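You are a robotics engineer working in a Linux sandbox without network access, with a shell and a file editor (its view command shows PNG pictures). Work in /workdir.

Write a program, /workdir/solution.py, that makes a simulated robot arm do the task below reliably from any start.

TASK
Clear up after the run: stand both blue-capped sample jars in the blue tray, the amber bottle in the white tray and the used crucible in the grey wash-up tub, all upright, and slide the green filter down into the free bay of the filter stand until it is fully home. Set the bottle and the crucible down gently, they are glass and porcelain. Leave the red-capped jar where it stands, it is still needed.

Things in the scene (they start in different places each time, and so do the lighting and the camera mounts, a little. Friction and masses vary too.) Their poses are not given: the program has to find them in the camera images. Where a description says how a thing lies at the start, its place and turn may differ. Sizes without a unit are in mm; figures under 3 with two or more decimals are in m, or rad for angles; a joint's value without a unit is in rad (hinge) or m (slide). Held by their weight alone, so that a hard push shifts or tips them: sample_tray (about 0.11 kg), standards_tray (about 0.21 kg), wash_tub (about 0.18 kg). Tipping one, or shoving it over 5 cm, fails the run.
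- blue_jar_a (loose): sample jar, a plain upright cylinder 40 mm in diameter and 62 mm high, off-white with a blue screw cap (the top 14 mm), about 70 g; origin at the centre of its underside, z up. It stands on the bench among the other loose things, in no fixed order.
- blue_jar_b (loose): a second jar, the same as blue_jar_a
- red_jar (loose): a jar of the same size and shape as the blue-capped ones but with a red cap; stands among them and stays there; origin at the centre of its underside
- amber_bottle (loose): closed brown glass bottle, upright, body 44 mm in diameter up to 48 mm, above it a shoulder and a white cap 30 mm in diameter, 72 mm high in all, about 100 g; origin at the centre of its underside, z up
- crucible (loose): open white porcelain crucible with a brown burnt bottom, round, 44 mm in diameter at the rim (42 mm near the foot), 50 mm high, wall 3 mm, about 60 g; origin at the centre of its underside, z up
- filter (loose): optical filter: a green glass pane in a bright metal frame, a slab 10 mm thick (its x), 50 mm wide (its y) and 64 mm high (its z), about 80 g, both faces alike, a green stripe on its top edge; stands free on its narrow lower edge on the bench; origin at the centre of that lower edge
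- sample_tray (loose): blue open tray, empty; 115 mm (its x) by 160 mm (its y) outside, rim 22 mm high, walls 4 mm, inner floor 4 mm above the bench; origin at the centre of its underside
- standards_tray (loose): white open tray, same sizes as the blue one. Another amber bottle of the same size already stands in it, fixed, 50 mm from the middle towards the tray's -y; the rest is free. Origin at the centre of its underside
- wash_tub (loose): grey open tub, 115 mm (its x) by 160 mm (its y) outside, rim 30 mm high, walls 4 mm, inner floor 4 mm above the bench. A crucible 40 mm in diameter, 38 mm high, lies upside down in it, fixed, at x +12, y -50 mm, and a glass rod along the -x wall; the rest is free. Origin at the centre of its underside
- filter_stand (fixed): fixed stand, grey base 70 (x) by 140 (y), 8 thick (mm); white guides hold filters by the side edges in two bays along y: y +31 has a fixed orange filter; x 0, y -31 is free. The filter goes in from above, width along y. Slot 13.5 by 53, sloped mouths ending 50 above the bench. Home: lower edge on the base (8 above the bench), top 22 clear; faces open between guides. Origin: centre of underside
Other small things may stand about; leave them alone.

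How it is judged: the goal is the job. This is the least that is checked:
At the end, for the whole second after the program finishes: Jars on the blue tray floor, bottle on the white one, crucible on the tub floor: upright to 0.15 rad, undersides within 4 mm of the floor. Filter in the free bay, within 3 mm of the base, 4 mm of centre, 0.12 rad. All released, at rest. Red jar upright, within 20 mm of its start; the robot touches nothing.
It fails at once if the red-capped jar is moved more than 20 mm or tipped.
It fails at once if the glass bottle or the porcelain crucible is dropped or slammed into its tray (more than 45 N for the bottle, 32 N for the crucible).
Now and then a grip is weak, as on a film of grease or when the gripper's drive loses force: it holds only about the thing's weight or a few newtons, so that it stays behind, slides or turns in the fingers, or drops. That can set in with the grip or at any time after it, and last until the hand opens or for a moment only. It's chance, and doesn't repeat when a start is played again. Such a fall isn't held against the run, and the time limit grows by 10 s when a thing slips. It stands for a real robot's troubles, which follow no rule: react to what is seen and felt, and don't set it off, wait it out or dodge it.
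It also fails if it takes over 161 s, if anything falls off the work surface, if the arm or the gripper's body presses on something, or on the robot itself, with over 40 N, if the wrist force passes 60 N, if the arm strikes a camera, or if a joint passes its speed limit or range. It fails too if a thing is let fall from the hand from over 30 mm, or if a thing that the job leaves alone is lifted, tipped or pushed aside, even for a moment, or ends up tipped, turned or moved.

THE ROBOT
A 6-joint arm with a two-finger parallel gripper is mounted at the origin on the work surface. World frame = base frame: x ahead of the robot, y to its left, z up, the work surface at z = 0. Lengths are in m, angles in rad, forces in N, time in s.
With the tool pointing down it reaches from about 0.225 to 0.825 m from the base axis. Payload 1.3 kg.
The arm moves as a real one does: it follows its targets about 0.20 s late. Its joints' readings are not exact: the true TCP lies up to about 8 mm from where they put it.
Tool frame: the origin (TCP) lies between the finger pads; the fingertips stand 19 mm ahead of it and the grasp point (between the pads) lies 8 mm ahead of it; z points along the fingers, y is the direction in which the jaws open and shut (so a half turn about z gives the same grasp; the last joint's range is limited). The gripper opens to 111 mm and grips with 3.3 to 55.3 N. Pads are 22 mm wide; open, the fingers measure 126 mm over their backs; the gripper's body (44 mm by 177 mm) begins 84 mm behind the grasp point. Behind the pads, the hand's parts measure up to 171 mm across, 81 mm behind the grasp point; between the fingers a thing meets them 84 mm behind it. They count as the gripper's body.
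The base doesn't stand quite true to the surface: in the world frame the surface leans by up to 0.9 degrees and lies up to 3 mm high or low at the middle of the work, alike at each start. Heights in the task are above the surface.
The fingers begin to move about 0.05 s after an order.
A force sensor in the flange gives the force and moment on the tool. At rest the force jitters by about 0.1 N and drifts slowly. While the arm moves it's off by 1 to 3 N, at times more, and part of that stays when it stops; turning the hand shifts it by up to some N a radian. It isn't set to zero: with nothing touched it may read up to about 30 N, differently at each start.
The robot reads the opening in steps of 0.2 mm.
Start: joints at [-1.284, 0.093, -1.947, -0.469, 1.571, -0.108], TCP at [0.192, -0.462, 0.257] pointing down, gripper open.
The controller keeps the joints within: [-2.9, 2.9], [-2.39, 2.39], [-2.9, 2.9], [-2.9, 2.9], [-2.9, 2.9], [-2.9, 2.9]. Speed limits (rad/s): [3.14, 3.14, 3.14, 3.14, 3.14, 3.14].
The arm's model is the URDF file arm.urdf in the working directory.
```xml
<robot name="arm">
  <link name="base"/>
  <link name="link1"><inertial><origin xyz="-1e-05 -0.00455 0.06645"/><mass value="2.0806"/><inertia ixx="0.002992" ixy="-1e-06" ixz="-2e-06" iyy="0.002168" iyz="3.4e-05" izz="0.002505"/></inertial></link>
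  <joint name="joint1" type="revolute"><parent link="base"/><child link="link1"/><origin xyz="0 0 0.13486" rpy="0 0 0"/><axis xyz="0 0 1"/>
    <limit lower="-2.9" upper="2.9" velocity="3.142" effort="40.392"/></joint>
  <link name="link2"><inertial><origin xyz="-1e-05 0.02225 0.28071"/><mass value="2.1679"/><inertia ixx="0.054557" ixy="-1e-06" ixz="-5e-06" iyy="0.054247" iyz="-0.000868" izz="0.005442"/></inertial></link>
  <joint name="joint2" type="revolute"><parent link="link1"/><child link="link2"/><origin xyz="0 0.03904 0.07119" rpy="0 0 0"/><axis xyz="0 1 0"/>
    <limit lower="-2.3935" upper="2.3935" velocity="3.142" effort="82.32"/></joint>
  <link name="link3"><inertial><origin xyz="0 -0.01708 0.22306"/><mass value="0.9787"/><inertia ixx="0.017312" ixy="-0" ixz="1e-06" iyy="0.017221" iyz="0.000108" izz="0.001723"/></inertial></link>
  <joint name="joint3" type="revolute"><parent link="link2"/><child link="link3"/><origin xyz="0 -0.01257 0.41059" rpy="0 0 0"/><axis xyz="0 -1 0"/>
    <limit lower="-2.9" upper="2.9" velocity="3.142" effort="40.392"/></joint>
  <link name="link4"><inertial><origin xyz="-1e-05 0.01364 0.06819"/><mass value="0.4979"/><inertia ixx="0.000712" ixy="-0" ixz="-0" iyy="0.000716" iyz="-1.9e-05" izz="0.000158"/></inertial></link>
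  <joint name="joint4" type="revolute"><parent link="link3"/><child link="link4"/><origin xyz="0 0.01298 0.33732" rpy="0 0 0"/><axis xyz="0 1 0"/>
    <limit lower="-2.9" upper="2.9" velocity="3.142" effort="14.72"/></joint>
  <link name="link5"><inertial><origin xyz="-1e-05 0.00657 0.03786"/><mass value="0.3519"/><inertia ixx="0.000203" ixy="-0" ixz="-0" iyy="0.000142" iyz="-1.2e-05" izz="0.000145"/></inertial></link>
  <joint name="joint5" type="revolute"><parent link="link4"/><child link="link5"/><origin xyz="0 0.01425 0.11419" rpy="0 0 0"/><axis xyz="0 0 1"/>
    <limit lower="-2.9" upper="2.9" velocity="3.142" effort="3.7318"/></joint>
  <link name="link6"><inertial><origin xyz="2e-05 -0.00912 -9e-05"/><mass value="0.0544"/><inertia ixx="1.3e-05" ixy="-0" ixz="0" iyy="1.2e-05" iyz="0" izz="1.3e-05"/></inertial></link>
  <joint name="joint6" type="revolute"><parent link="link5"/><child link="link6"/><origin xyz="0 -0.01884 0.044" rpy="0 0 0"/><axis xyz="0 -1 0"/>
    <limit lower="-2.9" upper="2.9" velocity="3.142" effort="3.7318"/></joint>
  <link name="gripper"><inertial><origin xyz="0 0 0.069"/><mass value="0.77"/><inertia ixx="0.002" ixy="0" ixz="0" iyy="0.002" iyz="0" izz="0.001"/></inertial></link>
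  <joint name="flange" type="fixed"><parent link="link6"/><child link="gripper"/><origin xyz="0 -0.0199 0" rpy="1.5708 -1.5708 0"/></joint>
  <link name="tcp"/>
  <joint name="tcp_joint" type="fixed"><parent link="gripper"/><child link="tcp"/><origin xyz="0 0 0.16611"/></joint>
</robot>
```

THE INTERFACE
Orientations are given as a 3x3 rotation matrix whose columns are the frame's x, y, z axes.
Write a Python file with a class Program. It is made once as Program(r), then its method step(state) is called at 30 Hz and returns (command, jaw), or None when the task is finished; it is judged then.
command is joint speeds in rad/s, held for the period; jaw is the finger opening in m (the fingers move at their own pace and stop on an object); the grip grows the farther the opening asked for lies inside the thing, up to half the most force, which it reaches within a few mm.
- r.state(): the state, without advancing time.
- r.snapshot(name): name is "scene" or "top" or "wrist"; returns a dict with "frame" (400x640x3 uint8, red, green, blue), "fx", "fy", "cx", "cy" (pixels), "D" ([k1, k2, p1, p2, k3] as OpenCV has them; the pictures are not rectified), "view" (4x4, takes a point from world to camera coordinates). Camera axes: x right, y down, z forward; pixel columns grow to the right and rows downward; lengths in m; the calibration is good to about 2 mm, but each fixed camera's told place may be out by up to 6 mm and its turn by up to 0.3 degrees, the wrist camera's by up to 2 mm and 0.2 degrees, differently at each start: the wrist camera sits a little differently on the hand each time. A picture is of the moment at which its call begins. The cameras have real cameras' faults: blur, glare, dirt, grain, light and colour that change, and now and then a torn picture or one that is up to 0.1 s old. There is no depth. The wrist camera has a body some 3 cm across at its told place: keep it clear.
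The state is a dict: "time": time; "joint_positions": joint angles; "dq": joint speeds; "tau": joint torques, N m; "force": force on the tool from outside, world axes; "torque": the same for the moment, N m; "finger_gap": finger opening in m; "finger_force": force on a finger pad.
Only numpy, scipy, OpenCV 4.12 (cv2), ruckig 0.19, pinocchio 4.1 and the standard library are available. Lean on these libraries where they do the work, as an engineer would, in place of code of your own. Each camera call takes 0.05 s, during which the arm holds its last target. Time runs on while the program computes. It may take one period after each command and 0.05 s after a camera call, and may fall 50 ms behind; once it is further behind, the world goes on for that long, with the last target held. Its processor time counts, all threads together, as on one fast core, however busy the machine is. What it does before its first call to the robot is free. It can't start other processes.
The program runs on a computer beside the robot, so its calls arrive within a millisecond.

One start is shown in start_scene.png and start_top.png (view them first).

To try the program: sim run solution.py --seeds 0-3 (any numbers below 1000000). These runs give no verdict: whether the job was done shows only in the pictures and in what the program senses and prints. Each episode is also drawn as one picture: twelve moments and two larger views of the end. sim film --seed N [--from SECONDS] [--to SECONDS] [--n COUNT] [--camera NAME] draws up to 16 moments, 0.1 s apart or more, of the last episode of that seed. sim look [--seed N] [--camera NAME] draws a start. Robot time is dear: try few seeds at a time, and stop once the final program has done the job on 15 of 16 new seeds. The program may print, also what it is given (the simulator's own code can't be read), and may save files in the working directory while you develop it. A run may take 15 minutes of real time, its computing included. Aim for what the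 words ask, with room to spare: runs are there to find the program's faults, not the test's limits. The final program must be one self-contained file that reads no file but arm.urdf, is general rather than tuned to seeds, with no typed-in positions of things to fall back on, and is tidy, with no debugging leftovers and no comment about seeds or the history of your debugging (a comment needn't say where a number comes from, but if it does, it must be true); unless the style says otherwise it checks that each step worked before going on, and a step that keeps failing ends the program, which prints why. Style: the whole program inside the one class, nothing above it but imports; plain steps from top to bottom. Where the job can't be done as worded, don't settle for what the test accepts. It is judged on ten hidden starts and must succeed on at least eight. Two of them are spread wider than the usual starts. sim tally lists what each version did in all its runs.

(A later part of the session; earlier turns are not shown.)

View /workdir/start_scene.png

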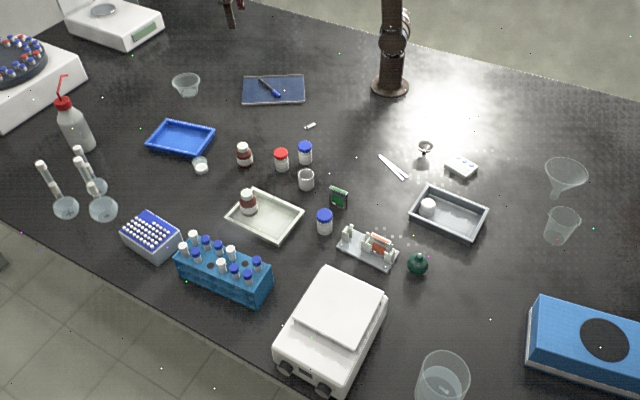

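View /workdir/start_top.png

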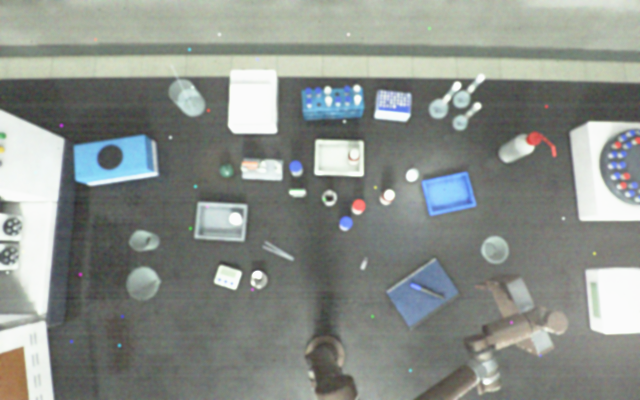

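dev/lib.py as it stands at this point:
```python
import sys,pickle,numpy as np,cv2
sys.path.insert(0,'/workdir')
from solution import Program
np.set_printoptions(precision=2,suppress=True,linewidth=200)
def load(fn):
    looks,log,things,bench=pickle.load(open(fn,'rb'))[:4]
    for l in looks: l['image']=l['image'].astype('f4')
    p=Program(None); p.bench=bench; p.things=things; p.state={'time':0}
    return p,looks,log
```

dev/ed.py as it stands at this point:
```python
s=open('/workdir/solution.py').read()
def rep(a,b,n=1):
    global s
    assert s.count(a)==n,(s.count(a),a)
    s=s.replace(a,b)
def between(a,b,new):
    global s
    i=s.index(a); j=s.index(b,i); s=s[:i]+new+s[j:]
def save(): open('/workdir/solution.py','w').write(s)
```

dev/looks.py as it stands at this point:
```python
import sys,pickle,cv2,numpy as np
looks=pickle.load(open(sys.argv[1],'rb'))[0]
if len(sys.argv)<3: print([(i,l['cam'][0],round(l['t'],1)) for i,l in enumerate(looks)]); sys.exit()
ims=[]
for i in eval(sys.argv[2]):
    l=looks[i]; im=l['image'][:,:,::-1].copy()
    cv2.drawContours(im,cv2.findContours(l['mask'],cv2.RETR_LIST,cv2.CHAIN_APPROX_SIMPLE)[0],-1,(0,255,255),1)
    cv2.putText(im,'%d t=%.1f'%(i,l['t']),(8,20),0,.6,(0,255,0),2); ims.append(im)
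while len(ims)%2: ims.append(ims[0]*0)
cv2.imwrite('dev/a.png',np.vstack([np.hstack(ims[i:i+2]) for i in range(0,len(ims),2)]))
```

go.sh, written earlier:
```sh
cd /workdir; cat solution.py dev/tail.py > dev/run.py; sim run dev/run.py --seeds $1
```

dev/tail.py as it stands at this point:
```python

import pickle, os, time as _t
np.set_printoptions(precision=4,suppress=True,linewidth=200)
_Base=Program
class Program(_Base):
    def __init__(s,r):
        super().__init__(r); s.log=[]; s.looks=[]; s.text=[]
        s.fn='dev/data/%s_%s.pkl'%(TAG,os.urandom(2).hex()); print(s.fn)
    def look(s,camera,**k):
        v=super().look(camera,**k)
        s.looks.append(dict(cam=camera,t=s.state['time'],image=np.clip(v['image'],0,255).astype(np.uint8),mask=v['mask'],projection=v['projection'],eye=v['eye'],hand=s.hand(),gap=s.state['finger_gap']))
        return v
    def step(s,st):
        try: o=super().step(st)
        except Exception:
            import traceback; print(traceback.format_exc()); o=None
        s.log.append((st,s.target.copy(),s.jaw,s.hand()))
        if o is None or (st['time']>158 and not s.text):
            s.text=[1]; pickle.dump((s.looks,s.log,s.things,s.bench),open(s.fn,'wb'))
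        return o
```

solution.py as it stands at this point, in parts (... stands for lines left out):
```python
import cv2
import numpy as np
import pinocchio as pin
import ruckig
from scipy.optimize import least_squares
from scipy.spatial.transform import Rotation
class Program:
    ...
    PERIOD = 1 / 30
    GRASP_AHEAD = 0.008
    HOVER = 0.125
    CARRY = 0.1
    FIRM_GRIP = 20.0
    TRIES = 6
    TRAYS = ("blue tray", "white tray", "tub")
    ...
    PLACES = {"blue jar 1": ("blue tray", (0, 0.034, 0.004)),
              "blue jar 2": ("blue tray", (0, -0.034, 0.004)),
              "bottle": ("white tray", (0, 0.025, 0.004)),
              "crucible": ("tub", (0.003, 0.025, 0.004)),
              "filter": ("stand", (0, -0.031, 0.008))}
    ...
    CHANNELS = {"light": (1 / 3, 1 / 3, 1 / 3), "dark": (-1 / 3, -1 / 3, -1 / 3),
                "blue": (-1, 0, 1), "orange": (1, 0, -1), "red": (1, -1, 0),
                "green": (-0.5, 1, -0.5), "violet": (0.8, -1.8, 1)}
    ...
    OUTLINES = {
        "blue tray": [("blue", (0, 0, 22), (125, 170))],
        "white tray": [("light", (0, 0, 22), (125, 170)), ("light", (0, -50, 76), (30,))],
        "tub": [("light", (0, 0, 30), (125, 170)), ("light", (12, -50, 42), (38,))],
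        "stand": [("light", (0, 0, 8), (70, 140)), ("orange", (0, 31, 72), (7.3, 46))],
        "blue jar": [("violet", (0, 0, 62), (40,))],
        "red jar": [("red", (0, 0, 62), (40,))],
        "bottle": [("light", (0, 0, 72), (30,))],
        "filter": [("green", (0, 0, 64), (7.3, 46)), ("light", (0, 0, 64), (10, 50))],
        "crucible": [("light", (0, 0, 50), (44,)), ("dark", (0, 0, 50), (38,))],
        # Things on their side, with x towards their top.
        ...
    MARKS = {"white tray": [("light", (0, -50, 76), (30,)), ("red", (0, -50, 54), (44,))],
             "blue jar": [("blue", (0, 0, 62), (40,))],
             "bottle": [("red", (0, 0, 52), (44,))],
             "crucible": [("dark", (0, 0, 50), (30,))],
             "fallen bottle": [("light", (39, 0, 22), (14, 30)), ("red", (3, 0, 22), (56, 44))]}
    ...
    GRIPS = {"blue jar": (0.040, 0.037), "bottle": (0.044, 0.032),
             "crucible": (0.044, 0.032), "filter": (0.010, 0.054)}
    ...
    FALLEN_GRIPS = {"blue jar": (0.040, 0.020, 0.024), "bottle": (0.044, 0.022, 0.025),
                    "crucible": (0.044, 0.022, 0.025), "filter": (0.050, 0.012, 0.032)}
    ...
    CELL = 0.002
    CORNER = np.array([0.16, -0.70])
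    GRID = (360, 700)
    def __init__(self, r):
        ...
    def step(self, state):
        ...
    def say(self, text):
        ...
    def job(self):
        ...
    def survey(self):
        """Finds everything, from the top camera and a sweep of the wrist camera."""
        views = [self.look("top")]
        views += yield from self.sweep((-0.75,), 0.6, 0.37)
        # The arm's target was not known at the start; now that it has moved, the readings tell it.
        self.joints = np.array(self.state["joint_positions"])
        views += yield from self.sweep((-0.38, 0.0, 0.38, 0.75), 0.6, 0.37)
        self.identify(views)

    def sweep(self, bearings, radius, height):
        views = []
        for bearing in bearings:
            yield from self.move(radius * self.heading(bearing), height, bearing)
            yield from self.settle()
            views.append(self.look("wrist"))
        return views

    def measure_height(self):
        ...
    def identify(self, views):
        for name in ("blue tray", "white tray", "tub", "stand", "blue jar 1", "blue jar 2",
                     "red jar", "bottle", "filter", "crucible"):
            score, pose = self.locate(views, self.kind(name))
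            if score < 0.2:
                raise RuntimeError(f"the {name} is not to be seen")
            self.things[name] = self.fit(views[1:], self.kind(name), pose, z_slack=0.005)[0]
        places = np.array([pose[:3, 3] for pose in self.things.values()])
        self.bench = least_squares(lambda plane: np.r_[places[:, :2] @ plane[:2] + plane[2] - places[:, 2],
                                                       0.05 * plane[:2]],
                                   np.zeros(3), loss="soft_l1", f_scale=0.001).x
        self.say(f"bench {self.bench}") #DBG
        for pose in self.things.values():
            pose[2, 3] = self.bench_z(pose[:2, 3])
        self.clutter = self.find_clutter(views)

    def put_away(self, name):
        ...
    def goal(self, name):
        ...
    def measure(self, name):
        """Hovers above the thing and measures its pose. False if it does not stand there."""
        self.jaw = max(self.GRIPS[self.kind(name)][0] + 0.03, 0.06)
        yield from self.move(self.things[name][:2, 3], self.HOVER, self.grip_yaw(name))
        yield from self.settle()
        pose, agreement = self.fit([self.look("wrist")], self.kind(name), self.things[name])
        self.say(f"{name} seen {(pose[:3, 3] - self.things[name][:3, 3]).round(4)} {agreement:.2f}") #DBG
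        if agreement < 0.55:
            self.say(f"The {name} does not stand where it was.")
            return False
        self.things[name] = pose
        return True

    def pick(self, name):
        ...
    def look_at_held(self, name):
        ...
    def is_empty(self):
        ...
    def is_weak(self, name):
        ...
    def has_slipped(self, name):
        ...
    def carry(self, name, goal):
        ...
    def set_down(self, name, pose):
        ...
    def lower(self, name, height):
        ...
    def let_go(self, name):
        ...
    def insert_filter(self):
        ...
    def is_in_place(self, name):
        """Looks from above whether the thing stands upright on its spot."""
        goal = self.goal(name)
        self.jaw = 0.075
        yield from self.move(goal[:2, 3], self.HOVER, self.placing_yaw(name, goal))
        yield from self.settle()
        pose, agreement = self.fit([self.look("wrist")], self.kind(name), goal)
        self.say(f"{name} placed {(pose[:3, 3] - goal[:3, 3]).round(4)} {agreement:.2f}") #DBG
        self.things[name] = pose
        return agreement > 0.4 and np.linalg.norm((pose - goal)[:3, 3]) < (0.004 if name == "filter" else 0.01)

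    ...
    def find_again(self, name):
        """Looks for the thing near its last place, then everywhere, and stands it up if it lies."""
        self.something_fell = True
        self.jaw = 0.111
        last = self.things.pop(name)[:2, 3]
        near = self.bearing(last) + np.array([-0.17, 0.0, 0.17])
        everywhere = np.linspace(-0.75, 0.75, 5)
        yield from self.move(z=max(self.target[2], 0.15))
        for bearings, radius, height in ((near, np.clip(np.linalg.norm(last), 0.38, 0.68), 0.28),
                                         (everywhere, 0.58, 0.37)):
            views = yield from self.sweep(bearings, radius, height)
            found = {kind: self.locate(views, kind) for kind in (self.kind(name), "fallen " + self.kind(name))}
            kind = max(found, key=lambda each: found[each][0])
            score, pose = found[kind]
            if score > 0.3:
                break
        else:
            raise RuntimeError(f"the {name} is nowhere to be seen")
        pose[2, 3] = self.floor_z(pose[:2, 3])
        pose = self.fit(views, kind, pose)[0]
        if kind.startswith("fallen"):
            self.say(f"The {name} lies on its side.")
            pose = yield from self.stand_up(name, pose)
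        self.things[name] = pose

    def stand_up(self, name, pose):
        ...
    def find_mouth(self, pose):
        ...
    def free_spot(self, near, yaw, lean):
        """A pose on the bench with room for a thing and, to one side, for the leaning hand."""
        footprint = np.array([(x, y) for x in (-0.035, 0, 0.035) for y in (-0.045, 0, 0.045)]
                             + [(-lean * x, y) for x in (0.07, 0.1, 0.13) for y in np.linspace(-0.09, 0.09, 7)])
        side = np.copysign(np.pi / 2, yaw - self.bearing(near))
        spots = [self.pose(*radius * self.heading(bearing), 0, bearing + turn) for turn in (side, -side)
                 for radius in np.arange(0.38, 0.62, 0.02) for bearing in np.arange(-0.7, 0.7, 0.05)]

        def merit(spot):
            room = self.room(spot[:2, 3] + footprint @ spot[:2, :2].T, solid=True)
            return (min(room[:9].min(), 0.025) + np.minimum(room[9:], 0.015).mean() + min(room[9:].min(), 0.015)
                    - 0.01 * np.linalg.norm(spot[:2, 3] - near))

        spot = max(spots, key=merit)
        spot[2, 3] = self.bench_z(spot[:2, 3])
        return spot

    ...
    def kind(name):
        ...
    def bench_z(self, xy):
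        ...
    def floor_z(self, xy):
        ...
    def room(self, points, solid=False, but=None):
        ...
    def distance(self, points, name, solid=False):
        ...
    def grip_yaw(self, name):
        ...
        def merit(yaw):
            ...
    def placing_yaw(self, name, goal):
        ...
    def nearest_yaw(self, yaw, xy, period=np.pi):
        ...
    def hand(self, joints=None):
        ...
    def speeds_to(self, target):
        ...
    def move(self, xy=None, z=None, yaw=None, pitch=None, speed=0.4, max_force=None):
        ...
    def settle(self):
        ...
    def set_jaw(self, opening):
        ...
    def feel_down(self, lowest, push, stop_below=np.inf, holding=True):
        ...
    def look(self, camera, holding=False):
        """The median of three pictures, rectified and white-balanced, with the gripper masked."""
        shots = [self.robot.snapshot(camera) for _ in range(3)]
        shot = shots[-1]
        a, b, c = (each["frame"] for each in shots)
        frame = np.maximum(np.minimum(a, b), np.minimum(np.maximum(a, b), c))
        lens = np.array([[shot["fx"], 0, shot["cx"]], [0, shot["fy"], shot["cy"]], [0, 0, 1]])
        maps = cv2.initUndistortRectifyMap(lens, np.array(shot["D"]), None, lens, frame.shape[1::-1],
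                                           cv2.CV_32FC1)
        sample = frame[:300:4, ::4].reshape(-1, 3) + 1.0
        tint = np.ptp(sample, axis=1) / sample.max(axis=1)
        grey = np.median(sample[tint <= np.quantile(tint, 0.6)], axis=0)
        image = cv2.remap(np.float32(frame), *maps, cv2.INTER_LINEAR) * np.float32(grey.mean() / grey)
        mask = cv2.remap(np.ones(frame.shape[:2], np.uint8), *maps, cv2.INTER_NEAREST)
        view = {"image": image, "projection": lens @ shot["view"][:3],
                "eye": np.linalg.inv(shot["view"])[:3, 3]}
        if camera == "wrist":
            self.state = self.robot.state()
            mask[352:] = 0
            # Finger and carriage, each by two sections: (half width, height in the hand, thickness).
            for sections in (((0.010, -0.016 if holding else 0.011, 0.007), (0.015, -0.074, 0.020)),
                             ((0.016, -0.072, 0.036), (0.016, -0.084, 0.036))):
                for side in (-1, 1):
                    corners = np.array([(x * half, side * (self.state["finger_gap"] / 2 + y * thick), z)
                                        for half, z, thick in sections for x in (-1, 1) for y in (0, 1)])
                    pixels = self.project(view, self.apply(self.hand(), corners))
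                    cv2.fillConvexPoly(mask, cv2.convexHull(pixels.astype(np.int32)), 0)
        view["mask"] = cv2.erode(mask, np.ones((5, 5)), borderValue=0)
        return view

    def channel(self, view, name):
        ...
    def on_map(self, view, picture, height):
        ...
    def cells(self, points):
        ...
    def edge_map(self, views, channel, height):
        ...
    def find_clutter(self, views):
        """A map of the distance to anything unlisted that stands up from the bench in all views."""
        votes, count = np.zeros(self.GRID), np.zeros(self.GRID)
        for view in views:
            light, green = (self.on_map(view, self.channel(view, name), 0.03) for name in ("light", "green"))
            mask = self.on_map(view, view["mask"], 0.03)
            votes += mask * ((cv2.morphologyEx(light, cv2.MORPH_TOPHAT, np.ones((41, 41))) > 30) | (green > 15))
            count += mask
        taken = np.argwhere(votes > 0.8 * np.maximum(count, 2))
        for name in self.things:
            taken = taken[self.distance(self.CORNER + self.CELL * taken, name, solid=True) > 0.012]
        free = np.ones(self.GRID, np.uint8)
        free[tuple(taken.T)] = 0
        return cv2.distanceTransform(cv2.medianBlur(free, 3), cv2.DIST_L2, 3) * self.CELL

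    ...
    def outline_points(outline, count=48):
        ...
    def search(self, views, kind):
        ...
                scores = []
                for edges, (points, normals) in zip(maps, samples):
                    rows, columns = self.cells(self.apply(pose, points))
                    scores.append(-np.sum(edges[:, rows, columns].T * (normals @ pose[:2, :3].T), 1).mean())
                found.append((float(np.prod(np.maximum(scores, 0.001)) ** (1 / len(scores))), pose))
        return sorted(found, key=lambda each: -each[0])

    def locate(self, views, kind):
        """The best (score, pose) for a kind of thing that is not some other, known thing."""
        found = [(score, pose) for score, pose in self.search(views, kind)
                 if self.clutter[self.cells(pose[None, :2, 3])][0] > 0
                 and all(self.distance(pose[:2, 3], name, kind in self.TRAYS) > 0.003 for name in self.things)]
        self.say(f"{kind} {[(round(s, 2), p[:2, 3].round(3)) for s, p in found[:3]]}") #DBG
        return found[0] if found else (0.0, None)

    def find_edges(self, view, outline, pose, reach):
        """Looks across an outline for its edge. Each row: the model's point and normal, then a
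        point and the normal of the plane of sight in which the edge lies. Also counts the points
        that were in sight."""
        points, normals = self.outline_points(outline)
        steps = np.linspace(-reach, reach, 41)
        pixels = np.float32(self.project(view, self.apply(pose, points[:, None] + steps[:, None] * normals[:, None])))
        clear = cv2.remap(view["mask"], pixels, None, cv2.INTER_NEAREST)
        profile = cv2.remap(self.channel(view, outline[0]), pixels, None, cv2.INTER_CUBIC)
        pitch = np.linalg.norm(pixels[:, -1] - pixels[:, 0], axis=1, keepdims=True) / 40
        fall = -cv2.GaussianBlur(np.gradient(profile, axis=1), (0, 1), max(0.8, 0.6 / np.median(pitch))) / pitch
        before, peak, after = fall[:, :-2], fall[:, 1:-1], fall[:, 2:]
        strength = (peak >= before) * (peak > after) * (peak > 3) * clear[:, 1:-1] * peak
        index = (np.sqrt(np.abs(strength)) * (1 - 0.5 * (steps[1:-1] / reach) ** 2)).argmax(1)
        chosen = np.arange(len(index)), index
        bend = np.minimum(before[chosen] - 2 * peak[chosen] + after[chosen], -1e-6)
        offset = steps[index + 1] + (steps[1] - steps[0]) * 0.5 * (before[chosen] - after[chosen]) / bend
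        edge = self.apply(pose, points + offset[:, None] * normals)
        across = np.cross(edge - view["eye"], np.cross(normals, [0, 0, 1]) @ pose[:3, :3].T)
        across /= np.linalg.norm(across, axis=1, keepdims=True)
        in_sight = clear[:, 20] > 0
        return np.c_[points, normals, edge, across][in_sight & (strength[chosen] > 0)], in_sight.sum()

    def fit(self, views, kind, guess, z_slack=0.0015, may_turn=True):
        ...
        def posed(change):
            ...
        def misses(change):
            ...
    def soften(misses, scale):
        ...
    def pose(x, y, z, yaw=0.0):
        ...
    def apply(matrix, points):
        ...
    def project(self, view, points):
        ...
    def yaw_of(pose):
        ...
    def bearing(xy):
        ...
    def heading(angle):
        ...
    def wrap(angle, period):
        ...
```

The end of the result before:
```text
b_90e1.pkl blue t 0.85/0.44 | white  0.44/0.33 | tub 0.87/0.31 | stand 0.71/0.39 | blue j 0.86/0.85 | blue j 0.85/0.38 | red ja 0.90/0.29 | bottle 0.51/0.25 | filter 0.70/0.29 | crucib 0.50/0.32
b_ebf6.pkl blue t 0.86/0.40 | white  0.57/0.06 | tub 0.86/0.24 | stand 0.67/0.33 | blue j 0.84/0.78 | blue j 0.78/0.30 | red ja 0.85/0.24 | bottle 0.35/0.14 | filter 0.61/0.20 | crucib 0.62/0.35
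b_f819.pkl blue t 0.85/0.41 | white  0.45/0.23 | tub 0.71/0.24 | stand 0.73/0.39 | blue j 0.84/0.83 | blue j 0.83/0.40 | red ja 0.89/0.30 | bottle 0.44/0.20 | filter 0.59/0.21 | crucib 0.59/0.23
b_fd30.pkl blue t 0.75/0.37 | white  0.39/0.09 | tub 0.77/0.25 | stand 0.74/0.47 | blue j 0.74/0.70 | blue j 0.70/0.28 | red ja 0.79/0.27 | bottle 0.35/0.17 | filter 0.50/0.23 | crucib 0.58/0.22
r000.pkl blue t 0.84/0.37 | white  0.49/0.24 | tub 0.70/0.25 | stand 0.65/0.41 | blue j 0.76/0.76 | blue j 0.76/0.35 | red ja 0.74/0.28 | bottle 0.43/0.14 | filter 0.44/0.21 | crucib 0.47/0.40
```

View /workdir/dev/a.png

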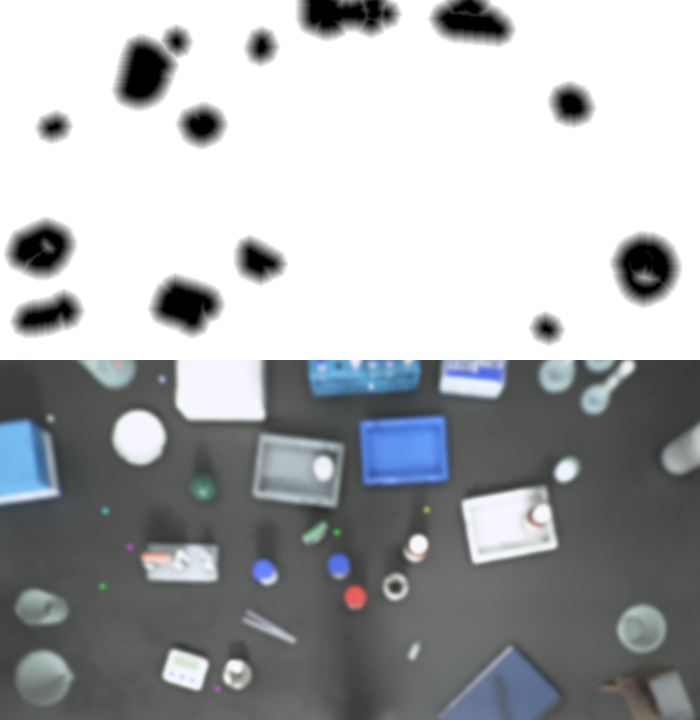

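```bash
cd /workdir; cat > dev/t8.py <<'E'
from lib import *
import time
for fn in sys.argv[1:]:
    p,L,log=load(fn); p.bench=np.zeros(3)
    for k in('crucible','bottle','filter'):
        f=p.search(L[:6],k); t=time.time()
        print(fn[9:],k,['%.2f %s %.2f'%(s,q[:2,3],p.fit(L[1:6],k,q,.005)[1]) for s,q in f[:4]],round(time.time()-t,2))
E
python dev/t8.py dev/data/b_*.pkl dev/data/r000.pkl
```

```text
b_90e1.pkl crucible ['0.50 [0.43 0.12] 0.65', '0.32 [0.25 0.21] 0.00', '0.15 [ 0.8  -0.49] 0.00', '0.14 [ 0.88 -0.22] 0.00'] 0.06
b_90e1.pkl bottle ['0.58 [0.49 0.01] 0.10', '0.51 [ 0.54 -0.09] 0.61', '0.30 [ 0.34 -0.33] 0.57', '0.25 [ 0.68 -0.22] 0.14'] 0.07
b_90e1.pkl filter ['0.70 [ 0.54 -0.19] 0.66', '0.70 [ 0.54 -0.19] 0.66', '0.36 [ 0.56 -0.2 ] 0.36', '0.36 [ 0.56 -0.2 ] 0.36'] 0.16
b_ebf6.pkl crucible ['0.62 [ 0.51 -0.01] 0.61', '0.35 [0.25 0.21] 0.00', '0.14 [0.55 0.34] 0.17', '0.09 [ 0.8  -0.49] 0.00'] 0.07
b_ebf6.pkl bottle ['0.56 [0.54 0.16] 0.13', '0.50 [ 0.61 -0.26] 0.56', '0.35 [ 0.48 -0.09] 0.86', '0.21 [0.54 0.39] 0.22'] 0.08
b_ebf6.pkl filter ['0.61 [0.44 0.  ] 0.52', '0.61 [0.44 0.  ] 0.52', '0.34 [ 0.42 -0.01] 0.24', '0.34 [ 0.42 -0.01] 0.24'] 0.14
b_f819.pkl crucible ['0.59 [ 0.42 -0.09] 0.56', '0.23 [0.25 0.21] 0.00', '0.11 [ 0.88 -0.21] 0.00', '0.02 [ 0.59 -0.34] 0.03'] 0.07
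b_f819.pkl bottle ['0.56 [ 0.51 -0.04] 0.11', '0.44 [0.54 0.14] 0.64', '0.40 [0.69 0.16] 0.41', '0.20 [0.7  0.58] 0.00'] 0.07
b_f819.pkl filter ['0.59 [ 0.59 -0.08] 0.70', '0.59 [ 0.59 -0.08] 0.70', '0.30 [ 0.58 -0.09] 0.38', '0.30 [ 0.58 -0.09] 0.38'] 0.14
b_fd30.pkl crucible ['0.58 [0.63 0.11] 0.48', '0.22 [0.25 0.22] 0.00', '0.16 [0.39 0.63] 0.16', '0.08 [0.88 0.06] 0.29'] 0.1
b_fd30.pkl bottle ['0.49 [ 0.49 -0.08] 0.11', '0.35 [0.53 0.15] 0.66', '0.34 [0.48 0.35] 0.69', '0.22 [ 0.46 -0.26] 0.23'] 0.08
b_fd30.pkl filter ['0.50 [0.45 0.01] 0.55', '0.50 [0.45 0.01] 0.55', '0.23 [0.73 0.62] 0.00', '0.23 [0.73 0.62] 0.00'] 0.1
r000.pkl crucible ['0.47 [ 0.43 -0.1 ] 0.48', '0.40 [0.25 0.22] 0.00', '0.21 [ 0.88 -0.49] 0.00', '0.13 [ 0.79 -0.48] 0.00'] 0.03
r000.pkl bottle ['0.43 [ 0.51 -0.14] 0.59', '0.42 [ 0.39 -0.01] 0.00', '0.42 [ 0.57 -0.38] 0.44', '0.36 [ 0.42 -0.02] 0.00'] 0.05
r000.pkl filter ['0.44 [0.54 0.06] 0.44', '0.44 [0.54 0.06] 0.44', '0.22 [0.52 0.08] 0.27', '0.22 [0.52 0.08] 0.27'] 0.16
```

```bash
cd /workdir/dev; python - <<'E'
from ed import *
between('    def locate(','    def find_edges(','''    def locate(self, views, kind):
        """The best (score, pose) for a kind of thing, leaving out the things already known."""
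        wrist_views = [view for view in views if view["camera"] == "wrist"]
        found = [(score, pose) for score, pose in self.search(views, kind)
                 if all(self.distance(pose[:2, 3], name, kind in self.TRAYS) > 0.003 for name in self.things)]
        checked = []
        for score, pose in found[:4]:
            pose, agreement = self.fit(wrist_views, kind, pose, z_slack=0.005)
            on_clutter = self.clutter[self.cells(pose[None, :2, 3])][0] == 0
            checked.append((score * (0.5 + agreement) * (0.5 if on_clutter else 1), pose))
        self.say(f"{kind} {[(round(float(s), 2), p[:2, 3].round(3).tolist()) for s, p in checked]}") #DBG
        return max(checked, key=lambda each: each[0], default=(0.0, None))

''')
rep('view = {"image": image,','view = {"camera": camera, "image": image,')
rep('''            self.things[name] = self.fit(views[1:], self.kind(name), pose, z_slack=0.005)[0]
''','''            self.things[name] = pose
''')
rep('''        pose = self.fit(views, kind, pose)[0]
''','''        pose = self.fit(views, kind, pose)[0]
''')
rep('for name in ("blue tray", "white tray", "tub", "stand",','for name in ("blue tray", "tub", "white tray", "stand",')
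rep('''self.sweep((-0.75,), 0.6, 0.37)''','self.sweep(self.SURVEY[:1], 0.37)')
rep('''self.sweep((-0.38, 0.0, 0.38, 0.75), 0.6, 0.37)''','self.sweep(self.SURVEY[1:], 0.37)')
rep('''    def sweep(self, bearings, radius, height):
        views = []
        for bearing in bearings:''','''    def sweep(self, stations, height):
        views = []
        for bearing, radius in stations:''')
between('        near = self.bearing(last)','            found = {kind','''        radius = np.clip(np.linalg.norm(last), 0.38, 0.68)
        near = [(self.bearing(last) + turn, radius) for turn in (-0.17, 0.0, 0.17)]
        yield from self.move(z=max(self.target[2], 0.15))
        for stations, height in ((near, 0.28), (self.SURVEY, 0.37)):
            views = yield from self.sweep(stations, height)
''')
rep('''    TRAYS = (''','''    # The hand's stations for looking over the bench: (bearing, distance from the base).
    SURVEY = ((-0.75, 0.56), (-0.36, 0.62), (0.0, 0.52), (0.36, 0.62), (0.75, 0.56))

    TRAYS = (''')
rep('''            light, green = (self.on_map(view, self.channel(view, name), 0.03) for name in ("light", "green"))
''','''            light, green, blue = (self.on_map(view, self.channel(view, name), 0.03)
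                                  for name in ("light", "green", "blue"))
''')
rep('''            votes += mask * ((cv2.morphologyEx(light, cv2.MORPH_TOPHAT, np.ones((41, 41))) > 30) | (green > 15))
''','''            bright = cv2.morphologyEx(light, cv2.MORPH_TOPHAT, np.ones((41, 41))) > 30
            votes += mask * (bright | (green > 15) | (blue > 25))
''')
rep('np.arange(0.38, 0.62, 0.02) for bearing in np.arange(-0.7, 0.7, 0.05)','np.arange(0.40, 0.62, 0.025) for bearing in np.arange(-0.6, 0.6, 0.06)')
save()
t=open('tail.py').read()
t=t.replace("dict(cam=camera,","dict(cam=camera,camera=camera,")
t+='''    def carry(s,name,goal):
        k=0
        for v in super().carry(name,goal):
            k+=1
            if DROP and DROP.get(name) and k==DROP[name]: s.jaw=s.state['finger_gap']+0.02; s.say('INJECT')
            if DROP and DROP.get(name) and k==DROP[name]+7: s.jaw=0.0; DROP[name]=0; s.fell=True
            yield v
        fell=getattr(s,'refound',False); s.refound=False
        return not fell
    def find_again(s,name):
        yield from super().find_again(name)
        s.refound=True
    def measure(s,name):
        s.refound=False
        return (yield from super().measure(name))
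'''
open('tail.py','w').write(t)
E
cd ..; bash dev/go.sh 10 e "{'blue jar 1':22,'filter':20}"; bash dev/go.sh 11 e "{'bottle':22,'crucible':22}"
```

```text
seed 10: stopped at 161.01 s: out of time (161.01 s, 6.06 s of it while the program computed)
  peaks (forces smoothed over 0.04 s; joint_speed as a share of its limit): {'wrist_N': 5.87, 'joint_speed': 0.61}
  printed:
    dev/data/e_3ee3.pkl
    [  9.4 s] blue tray [(0.91, [0.449, 0.321]), (0.91, [0.449, 0.321]), (0.42, [0.447, 0.304]), (0.42, [0.447, 0.304])]
    [  9.4 s] tub [(0.82, [0.618, 0.18]), (0.27, [0.618, 0.18]), (0.2, [0.722, -0.157]), (0.21, [0.617, 0.159])]
    [  9.4 s] white tray [(0.65, [0.697, -0.177]), (0.08, [0.676, -0.175]), (0.03, [0.704, -0.118]), (0.04, [0.698, -0.177])]
    [  9.4 s] stand [(0.88, [0.52, -0.275]), (0.46, [0.519, -0.294]), (0.43, [0.521, -0.257]), (0.36, [0.523, -0.231])]
    [  9.4 s] blue jar [(0.96, [0.577, -0.126]), (0.86, [0.527, -0.029]), (0.2, [0.842, -0.278]), (0.15, [0.25, -0.288])]
    [  9.4 s] blue jar [(0.86, [0.527, -0.029]), (0.2, [0.842, -0.278]), (0.15, [0.25, -0.288]), (0.13, [0.878, -0.088])]
    [  9.4 s] red jar [(0.86, [0.429, 0.053]), (0.23, [0.878, -0.005]), (0.17, [0.43, 0.042]), (0.14, [0.429, 0.063])]
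    [  9.4 s] bottle [(0.47, [0.372, -0.217]), (0.18, [0.637, 0.572]), (0.1, [0.706, 0.58]), (0.07, [0.808, -0.28])]
    [  9.4 s] filter [(0.61, [0.508, 0.052]), (0.61, [0.508, 0.052]), (0.25, [0.492, 0.054]), (0.25, [0.492, 0.054])]
    [  9.4 s] crucible [(0.53, [0.408, 0.125]), (0.15, [0.245, 0.218]), (0.05, [0.796, -0.484]), (0.04, [0.878, -0.494])]
    [  9.4 s] bench [ 0.0128 -0.0094 -0.01  ]
    [ 16.3 s] rise 0.0037 0.90
    [ 19.2 s] blue jar 1 seen [-0.0007  0.0011 -0.    ] 0.94
    [ 21.6 s] held [-0.     -0.0023  0.037 ]
    [ 22.7 s]   in hand [-0.      0.0004 -0.0002] 0.72 gap 0.0393 f 27.6
    [ 24.3 s] INJECT
    [ 26.5 s] The blue jar 1 has fallen from the fingers.
    [ 32.5 s] blue jar [(0.21, [0.608, 0.068]), (0.2, [0.505, 0.36]), (0.18, [0.488, 0.244]), (0.18, [0.417, 0.263])]
    [ 32.5 s] fallen blue jar [(0.77, [0.587, 0.019]), (0.21, [0.483, 0.27]), (0.18, [0.433, 0.277]), (0.11, [0.598, 0.331])]
    [ 32.5 s] The blue jar 1 lies on its side.
    [ 34.9 s] fallen [0.5849 0.0156 0.0011] 0.86 1.0
    [ 39.9 s] down 0.0205
    [ 49.1 s] stood -0.0013 at [ 0.4219 -0.0509]
    [ 54.9 s] blue jar 1 seen [0.0008 0.0018 0.0001] 0.92
    [ 57.4 s] held [ 0.0013 -0.003   0.037 ]
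    [ 58.4 s]   in hand [ 0.0001 -0.0001 -0.    ] 0.53 gap 0.0393 f 27.6
    [ 62.8 s]   in hand [-0.0015  0.0011 -0.0002] 0.66 gap 0.0393 f 27.6
    [ 66.2 s] touch 0.0013
    [ 68.0 s] blue jar 1 placed [-0.0003  0.0007  0.    ] 0.88
    [ 68.0 s] The blue jar 1 is in place.
    [ 70.9 s] blue jar 2 seen [0.0005 0.0006 0.0001] 0.98
    [ 73.4 s] held [-0.0002 -0.002   0.037 ]
    [ 74.4 s]   in hand [ 0.0001 -0.     -0.0001] 0.62 gap 0.0393 f 27.6
    [ 78.6 s]   in hand [-0.0001 -0.0003 -0.0002] 0.75 gap 0.0393 f 27.6
    [ 82.1 s] touch 0.0011
    [ 83.9 s] blue jar 2 placed [-0.0007  0.0006 -0.    ] 0.92
    [ 83.9 s] The blue jar 2 is in place.
    [ 86.6 s] bottle seen [-0.0002  0.0002  0.    ] 0.90
    [ 89.2 s] held [-0.0013 -0.0009  0.0321]
    [ 90.2 s]   in hand [-0. -0. -0.] 0.98 gap 0.0433 f 27.6
    [ 93.6 s]   in hand [-0.     -0.0001 -0.    ] 0.96 gap 0.0433 f 27.6
    [ 97.2 s] touch 0.0003
    [ 99.0 s] bottle placed [ 0.0009 -0.0017 -0.    ] 0.81
    [ 99.0 s] The bottle is in place.
    [101.4 s] crucible seen [0.0015 0.0015 0.0001] 0.96
    [104.0 s] held [-0.0013 -0.0005  0.0321]
    [104.9 s]   in hand [ 0.      0.0001 -0.    ] 0.93 gap 0.0431 f 27.6
    [108.7 s]   in hand [-0.     -0.0007  0.    ] 0.87 gap 0.0431 f 27.6
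    [112.2 s] touch 0.0007
    [114.2 s] crucible placed [-0.0002 -0.0001  0.    ] 0.93
    [114.2 s] The crucible is in place.
    [116.6 s] filter seen [-0.0025 -0.0016  0.    ] 0.13
    [116.6 s] The filter does not stand where it was.
    [122.2 s] filter [(0.25, [0.459, 0.316]), (0.25, [0.459, 0.316]), (0.21, [0.404, 0.263]), (0.21, [0.404, 0.263])]
    [122.2 s] fallen filter [(1.11, [0.496, 0.094]), (0.69, [0.496, 0.094]), (0.26, [0.493, 0.113]), (0.11, [0.262, 0.347])]
    [122.2 s] The filter lies on its side.
    [125.2 s] fallen [ 0.4961  0.0908 -0.001 ] 1.77 1.0
    [129.9 s] down 0.0170
    [138.9 s] stood 0.0011 at [0.5241 0.0315]
    [144.7 s] filter seen [0.0007 0.0013 0.0001] 1.00
    [147.0 s] held [-0.0008 -0.001   0.0542]
    [148.0 s]   in hand [-0.0001  0.      0.    ] 1.00 gap 0.0099 f 27.6
    [149.5 s] INJECT
    [151.1 s] The filter has fallen from the fingers.
    [157.2 s] filter [(0.19, [0.445, 0.256]), (0.19, [0.445, 0.256]), (0.18, [0.469, 0.273]), (0.18, [0.469, 0.273])]
    [157.2 s] fallen filter [(1.22, [0.594, -0.042]), (0.72, [0.594, -0.042]), (0.24, [0.568, -0.036]), (0.24, [0.607, -0.045])]
    [157.2 s] The filter lies on its side.
    [159.7 s] fallen [ 0.5932 -0.0419  0.0007] -0.25 1.0
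seed 10 drawn, picture: /workdir/pics/film_14_10.png
1 run
seed 11: stopped at 161.01 s: out of time (161.01 s, 5.1 s of it while the program computed)
  peaks (forces smoothed over 0.04 s; joint_speed as a share of its limit): {'wrist_N': 4.18, 'joint_speed': 0.45}
  printed:
    dev/data/e_84db.pkl
    [  9.4 s] blue tray [(0.6, [0.598, 0.22]), (0.6, [0.598, 0.22]), (0.38, [0.597, 0.195]), (0.38, [0.597, 0.195])]
    [  9.4 s] tub [(0.54, [0.439, 0.382]), (0.26, [0.438, -0.337]), (0.18, [0.437, -0.36]), (0.17, [0.437, -0.384])]
    [  9.4 s] white tray [(0.56, [0.438, -0.337]), (0.08, [0.441, -0.254]), (0.1, [0.437, -0.359]), (0.09, [0.44, -0.277])]
    [  9.4 s] stand [(0.57, [0.668, -0.091]), (0.32, [0.672, -0.028]), (0.3, [0.669, -0.072]), (0.24, [0.666, -0.115])]
    [  9.4 s] blue jar [(0.74, [0.522, -0.112]), (0.58, [0.518, 0.087]), (0.13, [0.832, -0.286]), (0.12, [0.234, -0.298])]
    [  9.4 s] blue jar [(0.58, [0.518, 0.087]), (0.13, [0.832, -0.286]), (0.12, [0.234, -0.298]), (0.12, [0.631, 0.229])]
    [  9.4 s] red jar [(0.74, [0.505, -0.009]), (0.12, [0.503, -0.02]), (0.11, [0.506, 0.002]), (0.12, [0.614, -0.258])]
    [  9.4 s] bottle [(0.49, [0.423, -0.059]), (0.09, [0.777, 0.189]), (0.05, [0.264, 0.214]), (0.06, [0.642, -0.318])]
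    [  9.4 s] filter [(0.67, [0.592, -0.264]), (0.67, [0.592, -0.264]), (0.29, [0.597, -0.283]), (0.29, [0.597, -0.283])]
    [  9.4 s] crucible [(0.33, [0.441, 0.04]), (0.1, [0.238, 0.216]), (0.05, [0.79, -0.486]), (0.05, [0.878, -0.492])]
    [  9.4 s] bench [ 0.0201 -0.0091 -0.0132]
    [ 15.8 s] rise 0.0032 0.88
    [ 18.4 s] blue jar 1 seen [-0.0006  0.0016 -0.    ] 0.96
    [ 20.8 s] held [0.0001 0.0008 0.037 ]
    [ 21.9 s]   in hand [ 0.0004 -0.0007 -0.0002] 0.94 gap 0.0393 f 27.6
    [ 26.5 s]   in hand [ 0.0004 -0.0009 -0.0002] 0.88 gap 0.0393 f 27.6
    [ 30.1 s] touch 0.0003
    [ 32.0 s] blue jar 1 placed [ 0.0018  0.0014 -0.    ] 0.94
    [ 32.0 s] The blue jar 1 is in place.
    [ 33.8 s] blue jar 2 seen [ 0.0008  0.001  -0.    ] 1.00
    [ 36.3 s] held [0.0003 0.0005 0.037 ]
    [ 37.3 s]   in hand [ 0.     -0.0003 -0.0001] 0.76 gap 0.0393 f 27.5
    [ 40.6 s]   in hand [ 0.0005 -0.0019 -0.0001] 0.69 gap 0.0393 f 27.5
    [ 44.3 s] touch -0.0003
    [ 46.1 s] blue jar 2 placed [ 0.002   0.0009 -0.    ] 0.88
    [ 46.1 s] The blue jar 2 is in place.
    [ 48.5 s] bottle seen [0.0012 0.0005 0.    ] 0.98
    [ 51.1 s] held [-0.0011  0.0009  0.0321]
    [ 51.1 s] The grip on the bottle is weak (3 N).
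    [ 53.1 s] bottle seen [ 0.0001 -0.0009  0.    ] 0.98
    [ 55.6 s] held [-0.0011  0.0007  0.032 ]
    [ 56.6 s]   in hand [-0.0001 -0.0001 -0.    ] 0.95 gap 0.0433 f 27.6
    [ 58.2 s] INJECT
    [ 59.7 s] The bottle has fallen from the fingers.
    [ 64.6 s] bottle [(0.34, [0.426, -0.199]), (0.09, [0.433, -0.296]), (0.08, [0.429, -0.33]), (0.05, [0.488, -0.337])]
    [ 64.6 s] fallen bottle [(0.53, [0.423, -0.196]), (0.23, [0.502, 0.019]), (0.09, [0.43, -0.278]), (0.07, [0.411, -0.219])]
    [ 64.6 s] The bottle lies on its side.
    [ 67.4 s] fallen [ 0.4238 -0.192   0.0007] -1.74 1.0
    [ 72.4 s] down 0.0224
    [ 81.1 s] stood 0.0034 at [ 0.4446 -0.1673]
    [ 86.9 s] bottle seen [-0.0031 -0.0014 -0.    ] 1.00
    [ 89.4 s] held [-0.0017  0.0007  0.0322]
    [ 90.5 s]   in hand [-0.0001  0.      0.0001] 1.00 gap 0.0433 f 27.6
    [ 93.5 s]   in hand [ 0.0006  0.0001 -0.    ] 0.86 gap 0.0433 f 27.6
    [ 97.0 s] touch 0.0010
    [ 98.8 s] bottle placed [-0.0016 -0.0015 -0.    ] 0.98
    [ 98.8 s] The bottle is in place.
    [101.5 s] crucible seen [-0.0002  0.0012  0.0001] 1.00
    [104.0 s] held [-0.0014  0.0008  0.0321]
    [105.0 s]   in hand [-0.0001 -0.     -0.0001] 0.94 gap 0.0433 f 27.6
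    [106.6 s] INJECT
    [108.5 s] The crucible has fallen from the fingers.
    [114.4 s] crucible [(0.17, [0.47, 0.448]), (0.04, [0.281, 0.322]), (0.07, [0.474, 0.419]), (0.06, [0.282, 0.585])]
    [114.4 s] fallen crucible [(0.97, [0.467, 0.219]), (0.97, [0.467, 0.219]), (0.27, [0.28, 0.34]), (0.27, [0.28, 0.34])]
    [114.4 s] The crucible lies on its side.
    [118.9 s] mouth [np.float64(0.6041666666666666), np.float64(0.3958333333333333)]
    [121.3 s] fallen [ 0.468   0.219  -0.0023] 1.24 1.0
    [126.3 s] down 0.0225
    [136.9 s] stood 0.0010 at [0.3993 0.024 ]
    [142.7 s] crucible seen [-0.0005 -0.0035  0.0001] 0.97
    [145.3 s] held [-0.0012  0.0007  0.032 ]
    [146.3 s]   in hand [-0.      0.     -0.0001] 0.92 gap 0.0422 f 7.1
    [146.3 s] The grip on the crucible is weak (7 N).
    [148.1 s] touch 0.0002
    [150.2 s] crucible seen [ 0.0013 -0.0015  0.0001] 0.98
    [152.8 s] held [-0.0014  0.0004  0.032 ]
    [152.8 s] The grip on the crucible is weak (6 N).
    [154.8 s] crucible seen [-0.0002 -0.0022  0.0001] 0.97
    [157.3 s] held [-0.0014  0.0007  0.032 ]
    [158.4 s]   in hand [-0.     -0.     -0.0001] 0.94 gap 0.0420 f 27.6
seed 11 drawn, picture: /workdir/pics/film_15_11.png
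1 run
```

```bash
cd /workdir; sim film --seed 11 --from 118 --to 141 --n 12; python - <<'E'
import pickle,os
L=pickle.load(open('dev/data/e_84db.pkl','rb'))[0]
i=[k for k,l in enumerate(L) if 114.5<l['t']<122]
os.system('python dev/looks.py dev/data/e_84db.pkl "%s"'%(i+[3]))
E
```

View /workdir/dev/a.png

```text
picture: /workdir/pics/part_0_11.png
```

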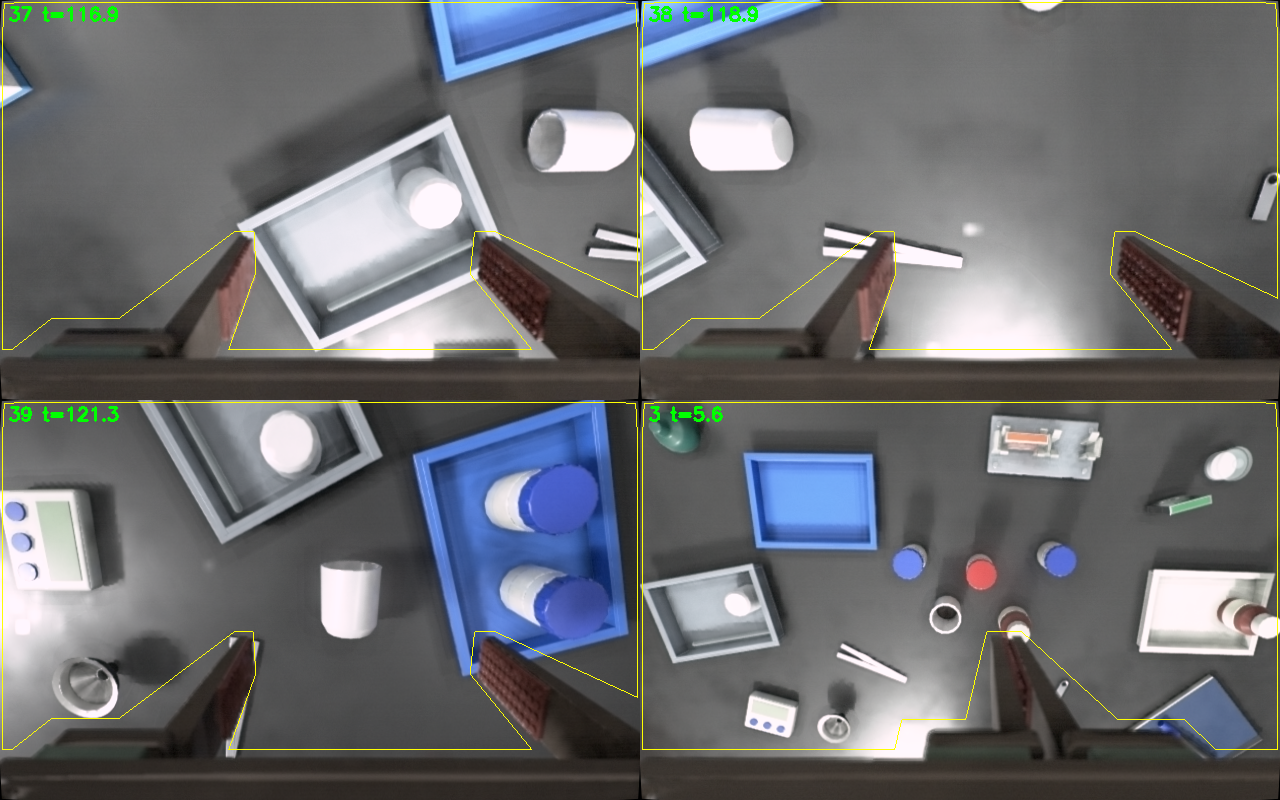

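```bash
cd /workdir; cat > dev/t9.py <<'E'
from lib import *
p,L,log=load('dev/data/r000.pkl')
# plane sweep: photo-consistent height map from all wrist views with the scene static in the far region
p.CORNER=np.array([0.22,-0.7]); 
V=[L[i] for i in (1,2,3,4,5)]
def tri(obs):
    A=[]
    for v,(x,y) in obs: P=v['projection']; A+= [x*P[2]-P[0],y*P[2]-P[1]]
    X=np.linalg.svd(np.array(A))[2][-1]; return X[:3]/X[3]*1000
sift=cv2.SIFT_create(contrastThreshold=.02); pts=[]
for fn in('r000','b_90e1','b_f819','b_ebf6','e_3ee3'):
  p,L,log=load('dev/data/%s.pkl'%fn)
  F=[sift.detectAndCompute(cv2.cvtColor(l['image'].astype('u1'),cv2.COLOR_RGB2GRAY),l['mask']) for l in L]
  for i in range(1,len(L)):
    for j in range(i+1,len(L)):
      b=np.linalg.norm(L[i]['eye']-L[j]['eye'])
      if not .05<b<.3 or F[i][1] is None or F[j][1] is None or len(F[j][0])<2: continue
      for m,n in cv2.BFMatcher().knnMatch(F[i][1],F[j][1],2):
        if m.distance<.6*n.distance:
          o=[(L[i],F[i][0][m.queryIdx].pt),(L[j],F[j][0][m.trainIdx].pt)]; X=tri(o)
          r=[X/1000-v['eye'] for v,_ in o]; ang=np.arccos(r[0]@r[1]/np.linalg.norm(r[0])/np.linalg.norm(r[1]))
          if ang>.2 and max(np.linalg.norm(p.project(v,X/1000)-u) for v,u in o)<1.5 and 60<X[2]<230 and (X[0]>760 or abs(X[1])>500): pts.append(X)
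pts=np.array(pts); d={}
for X in pts: d.setdefault((int(X[0]//30*30),int(X[1]//60*60)),[]).append(int(X[2]))
for k in sorted(d): print(k,sorted(d[k])[-6:])
p,L,log=load('dev/data/r000.pkl'); p.CORNER=np.array([0.3,-0.7])
cv2.imwrite('dev/a.png',np.vstack([p.on_map(L[0],L[0]['image'],.1)[::-1,::-1,::-1]]).clip(0,255).astype('u1'))
E
python dev/t9.py; python dev/looks.py dev/data/r000.pkl [17,22,23,33]
```

View /workdir/dev/a.png

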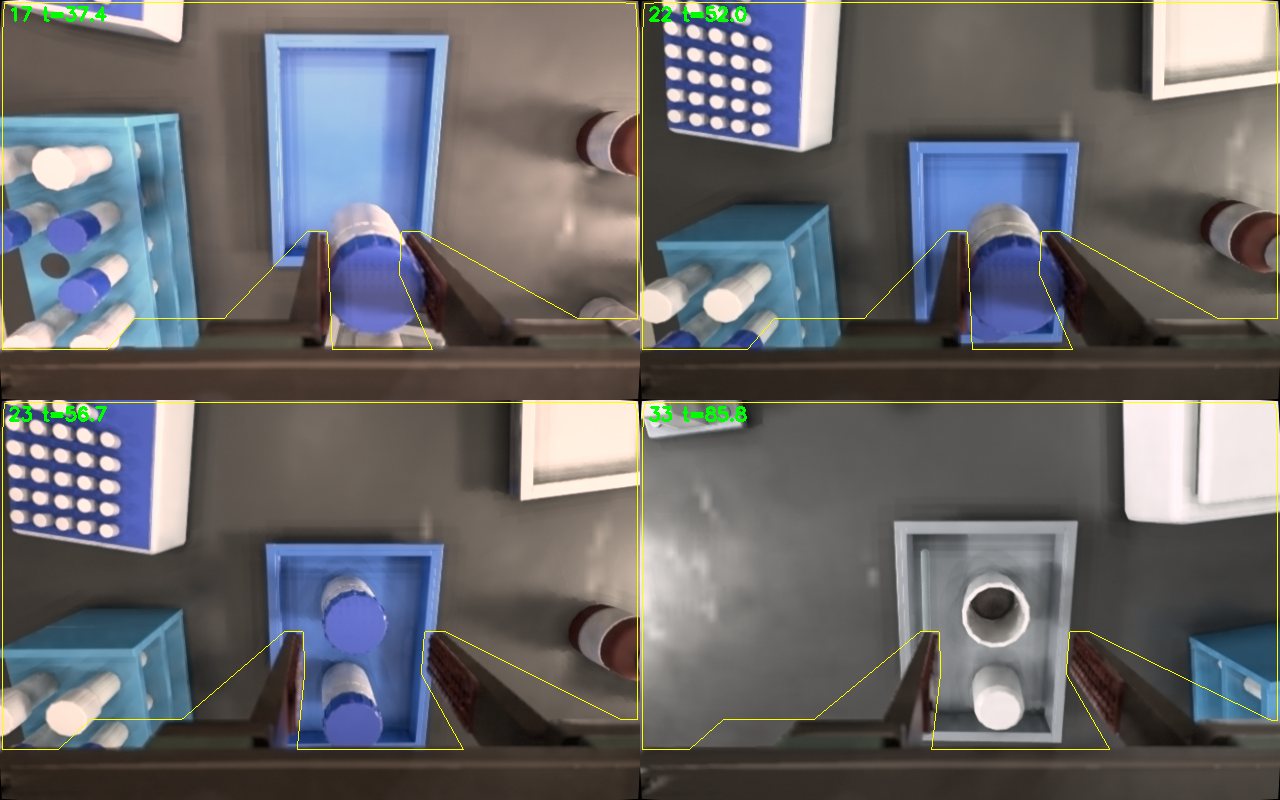

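```bash
cd /workdir; cat > dev/t9.py <<'E'
from lib import *
p,L,log=load('dev/data/r000.pkl')
def tri(obs):
    A=[]
    for v,(x,y) in obs: P=v['projection']; A+= [x*P[2]-P[0],y*P[2]-P[1]]
    X=np.linalg.svd(np.array(A))[2][-1]; return X[:3]/X[3]*1000
print('tube',tri([(L[17],(55,168)),(L[22],(83,302)),(L[23],(67,317))]))
print('rack',tri([(L[17],(125,118)),(L[22],(141,247)),(L[23],(130,255))]))
E
python dev/t9.py
```

```text
tube [ 860.13 -114.32  120.49]
rack [ 839.1  -137.94   96.8 ]
```

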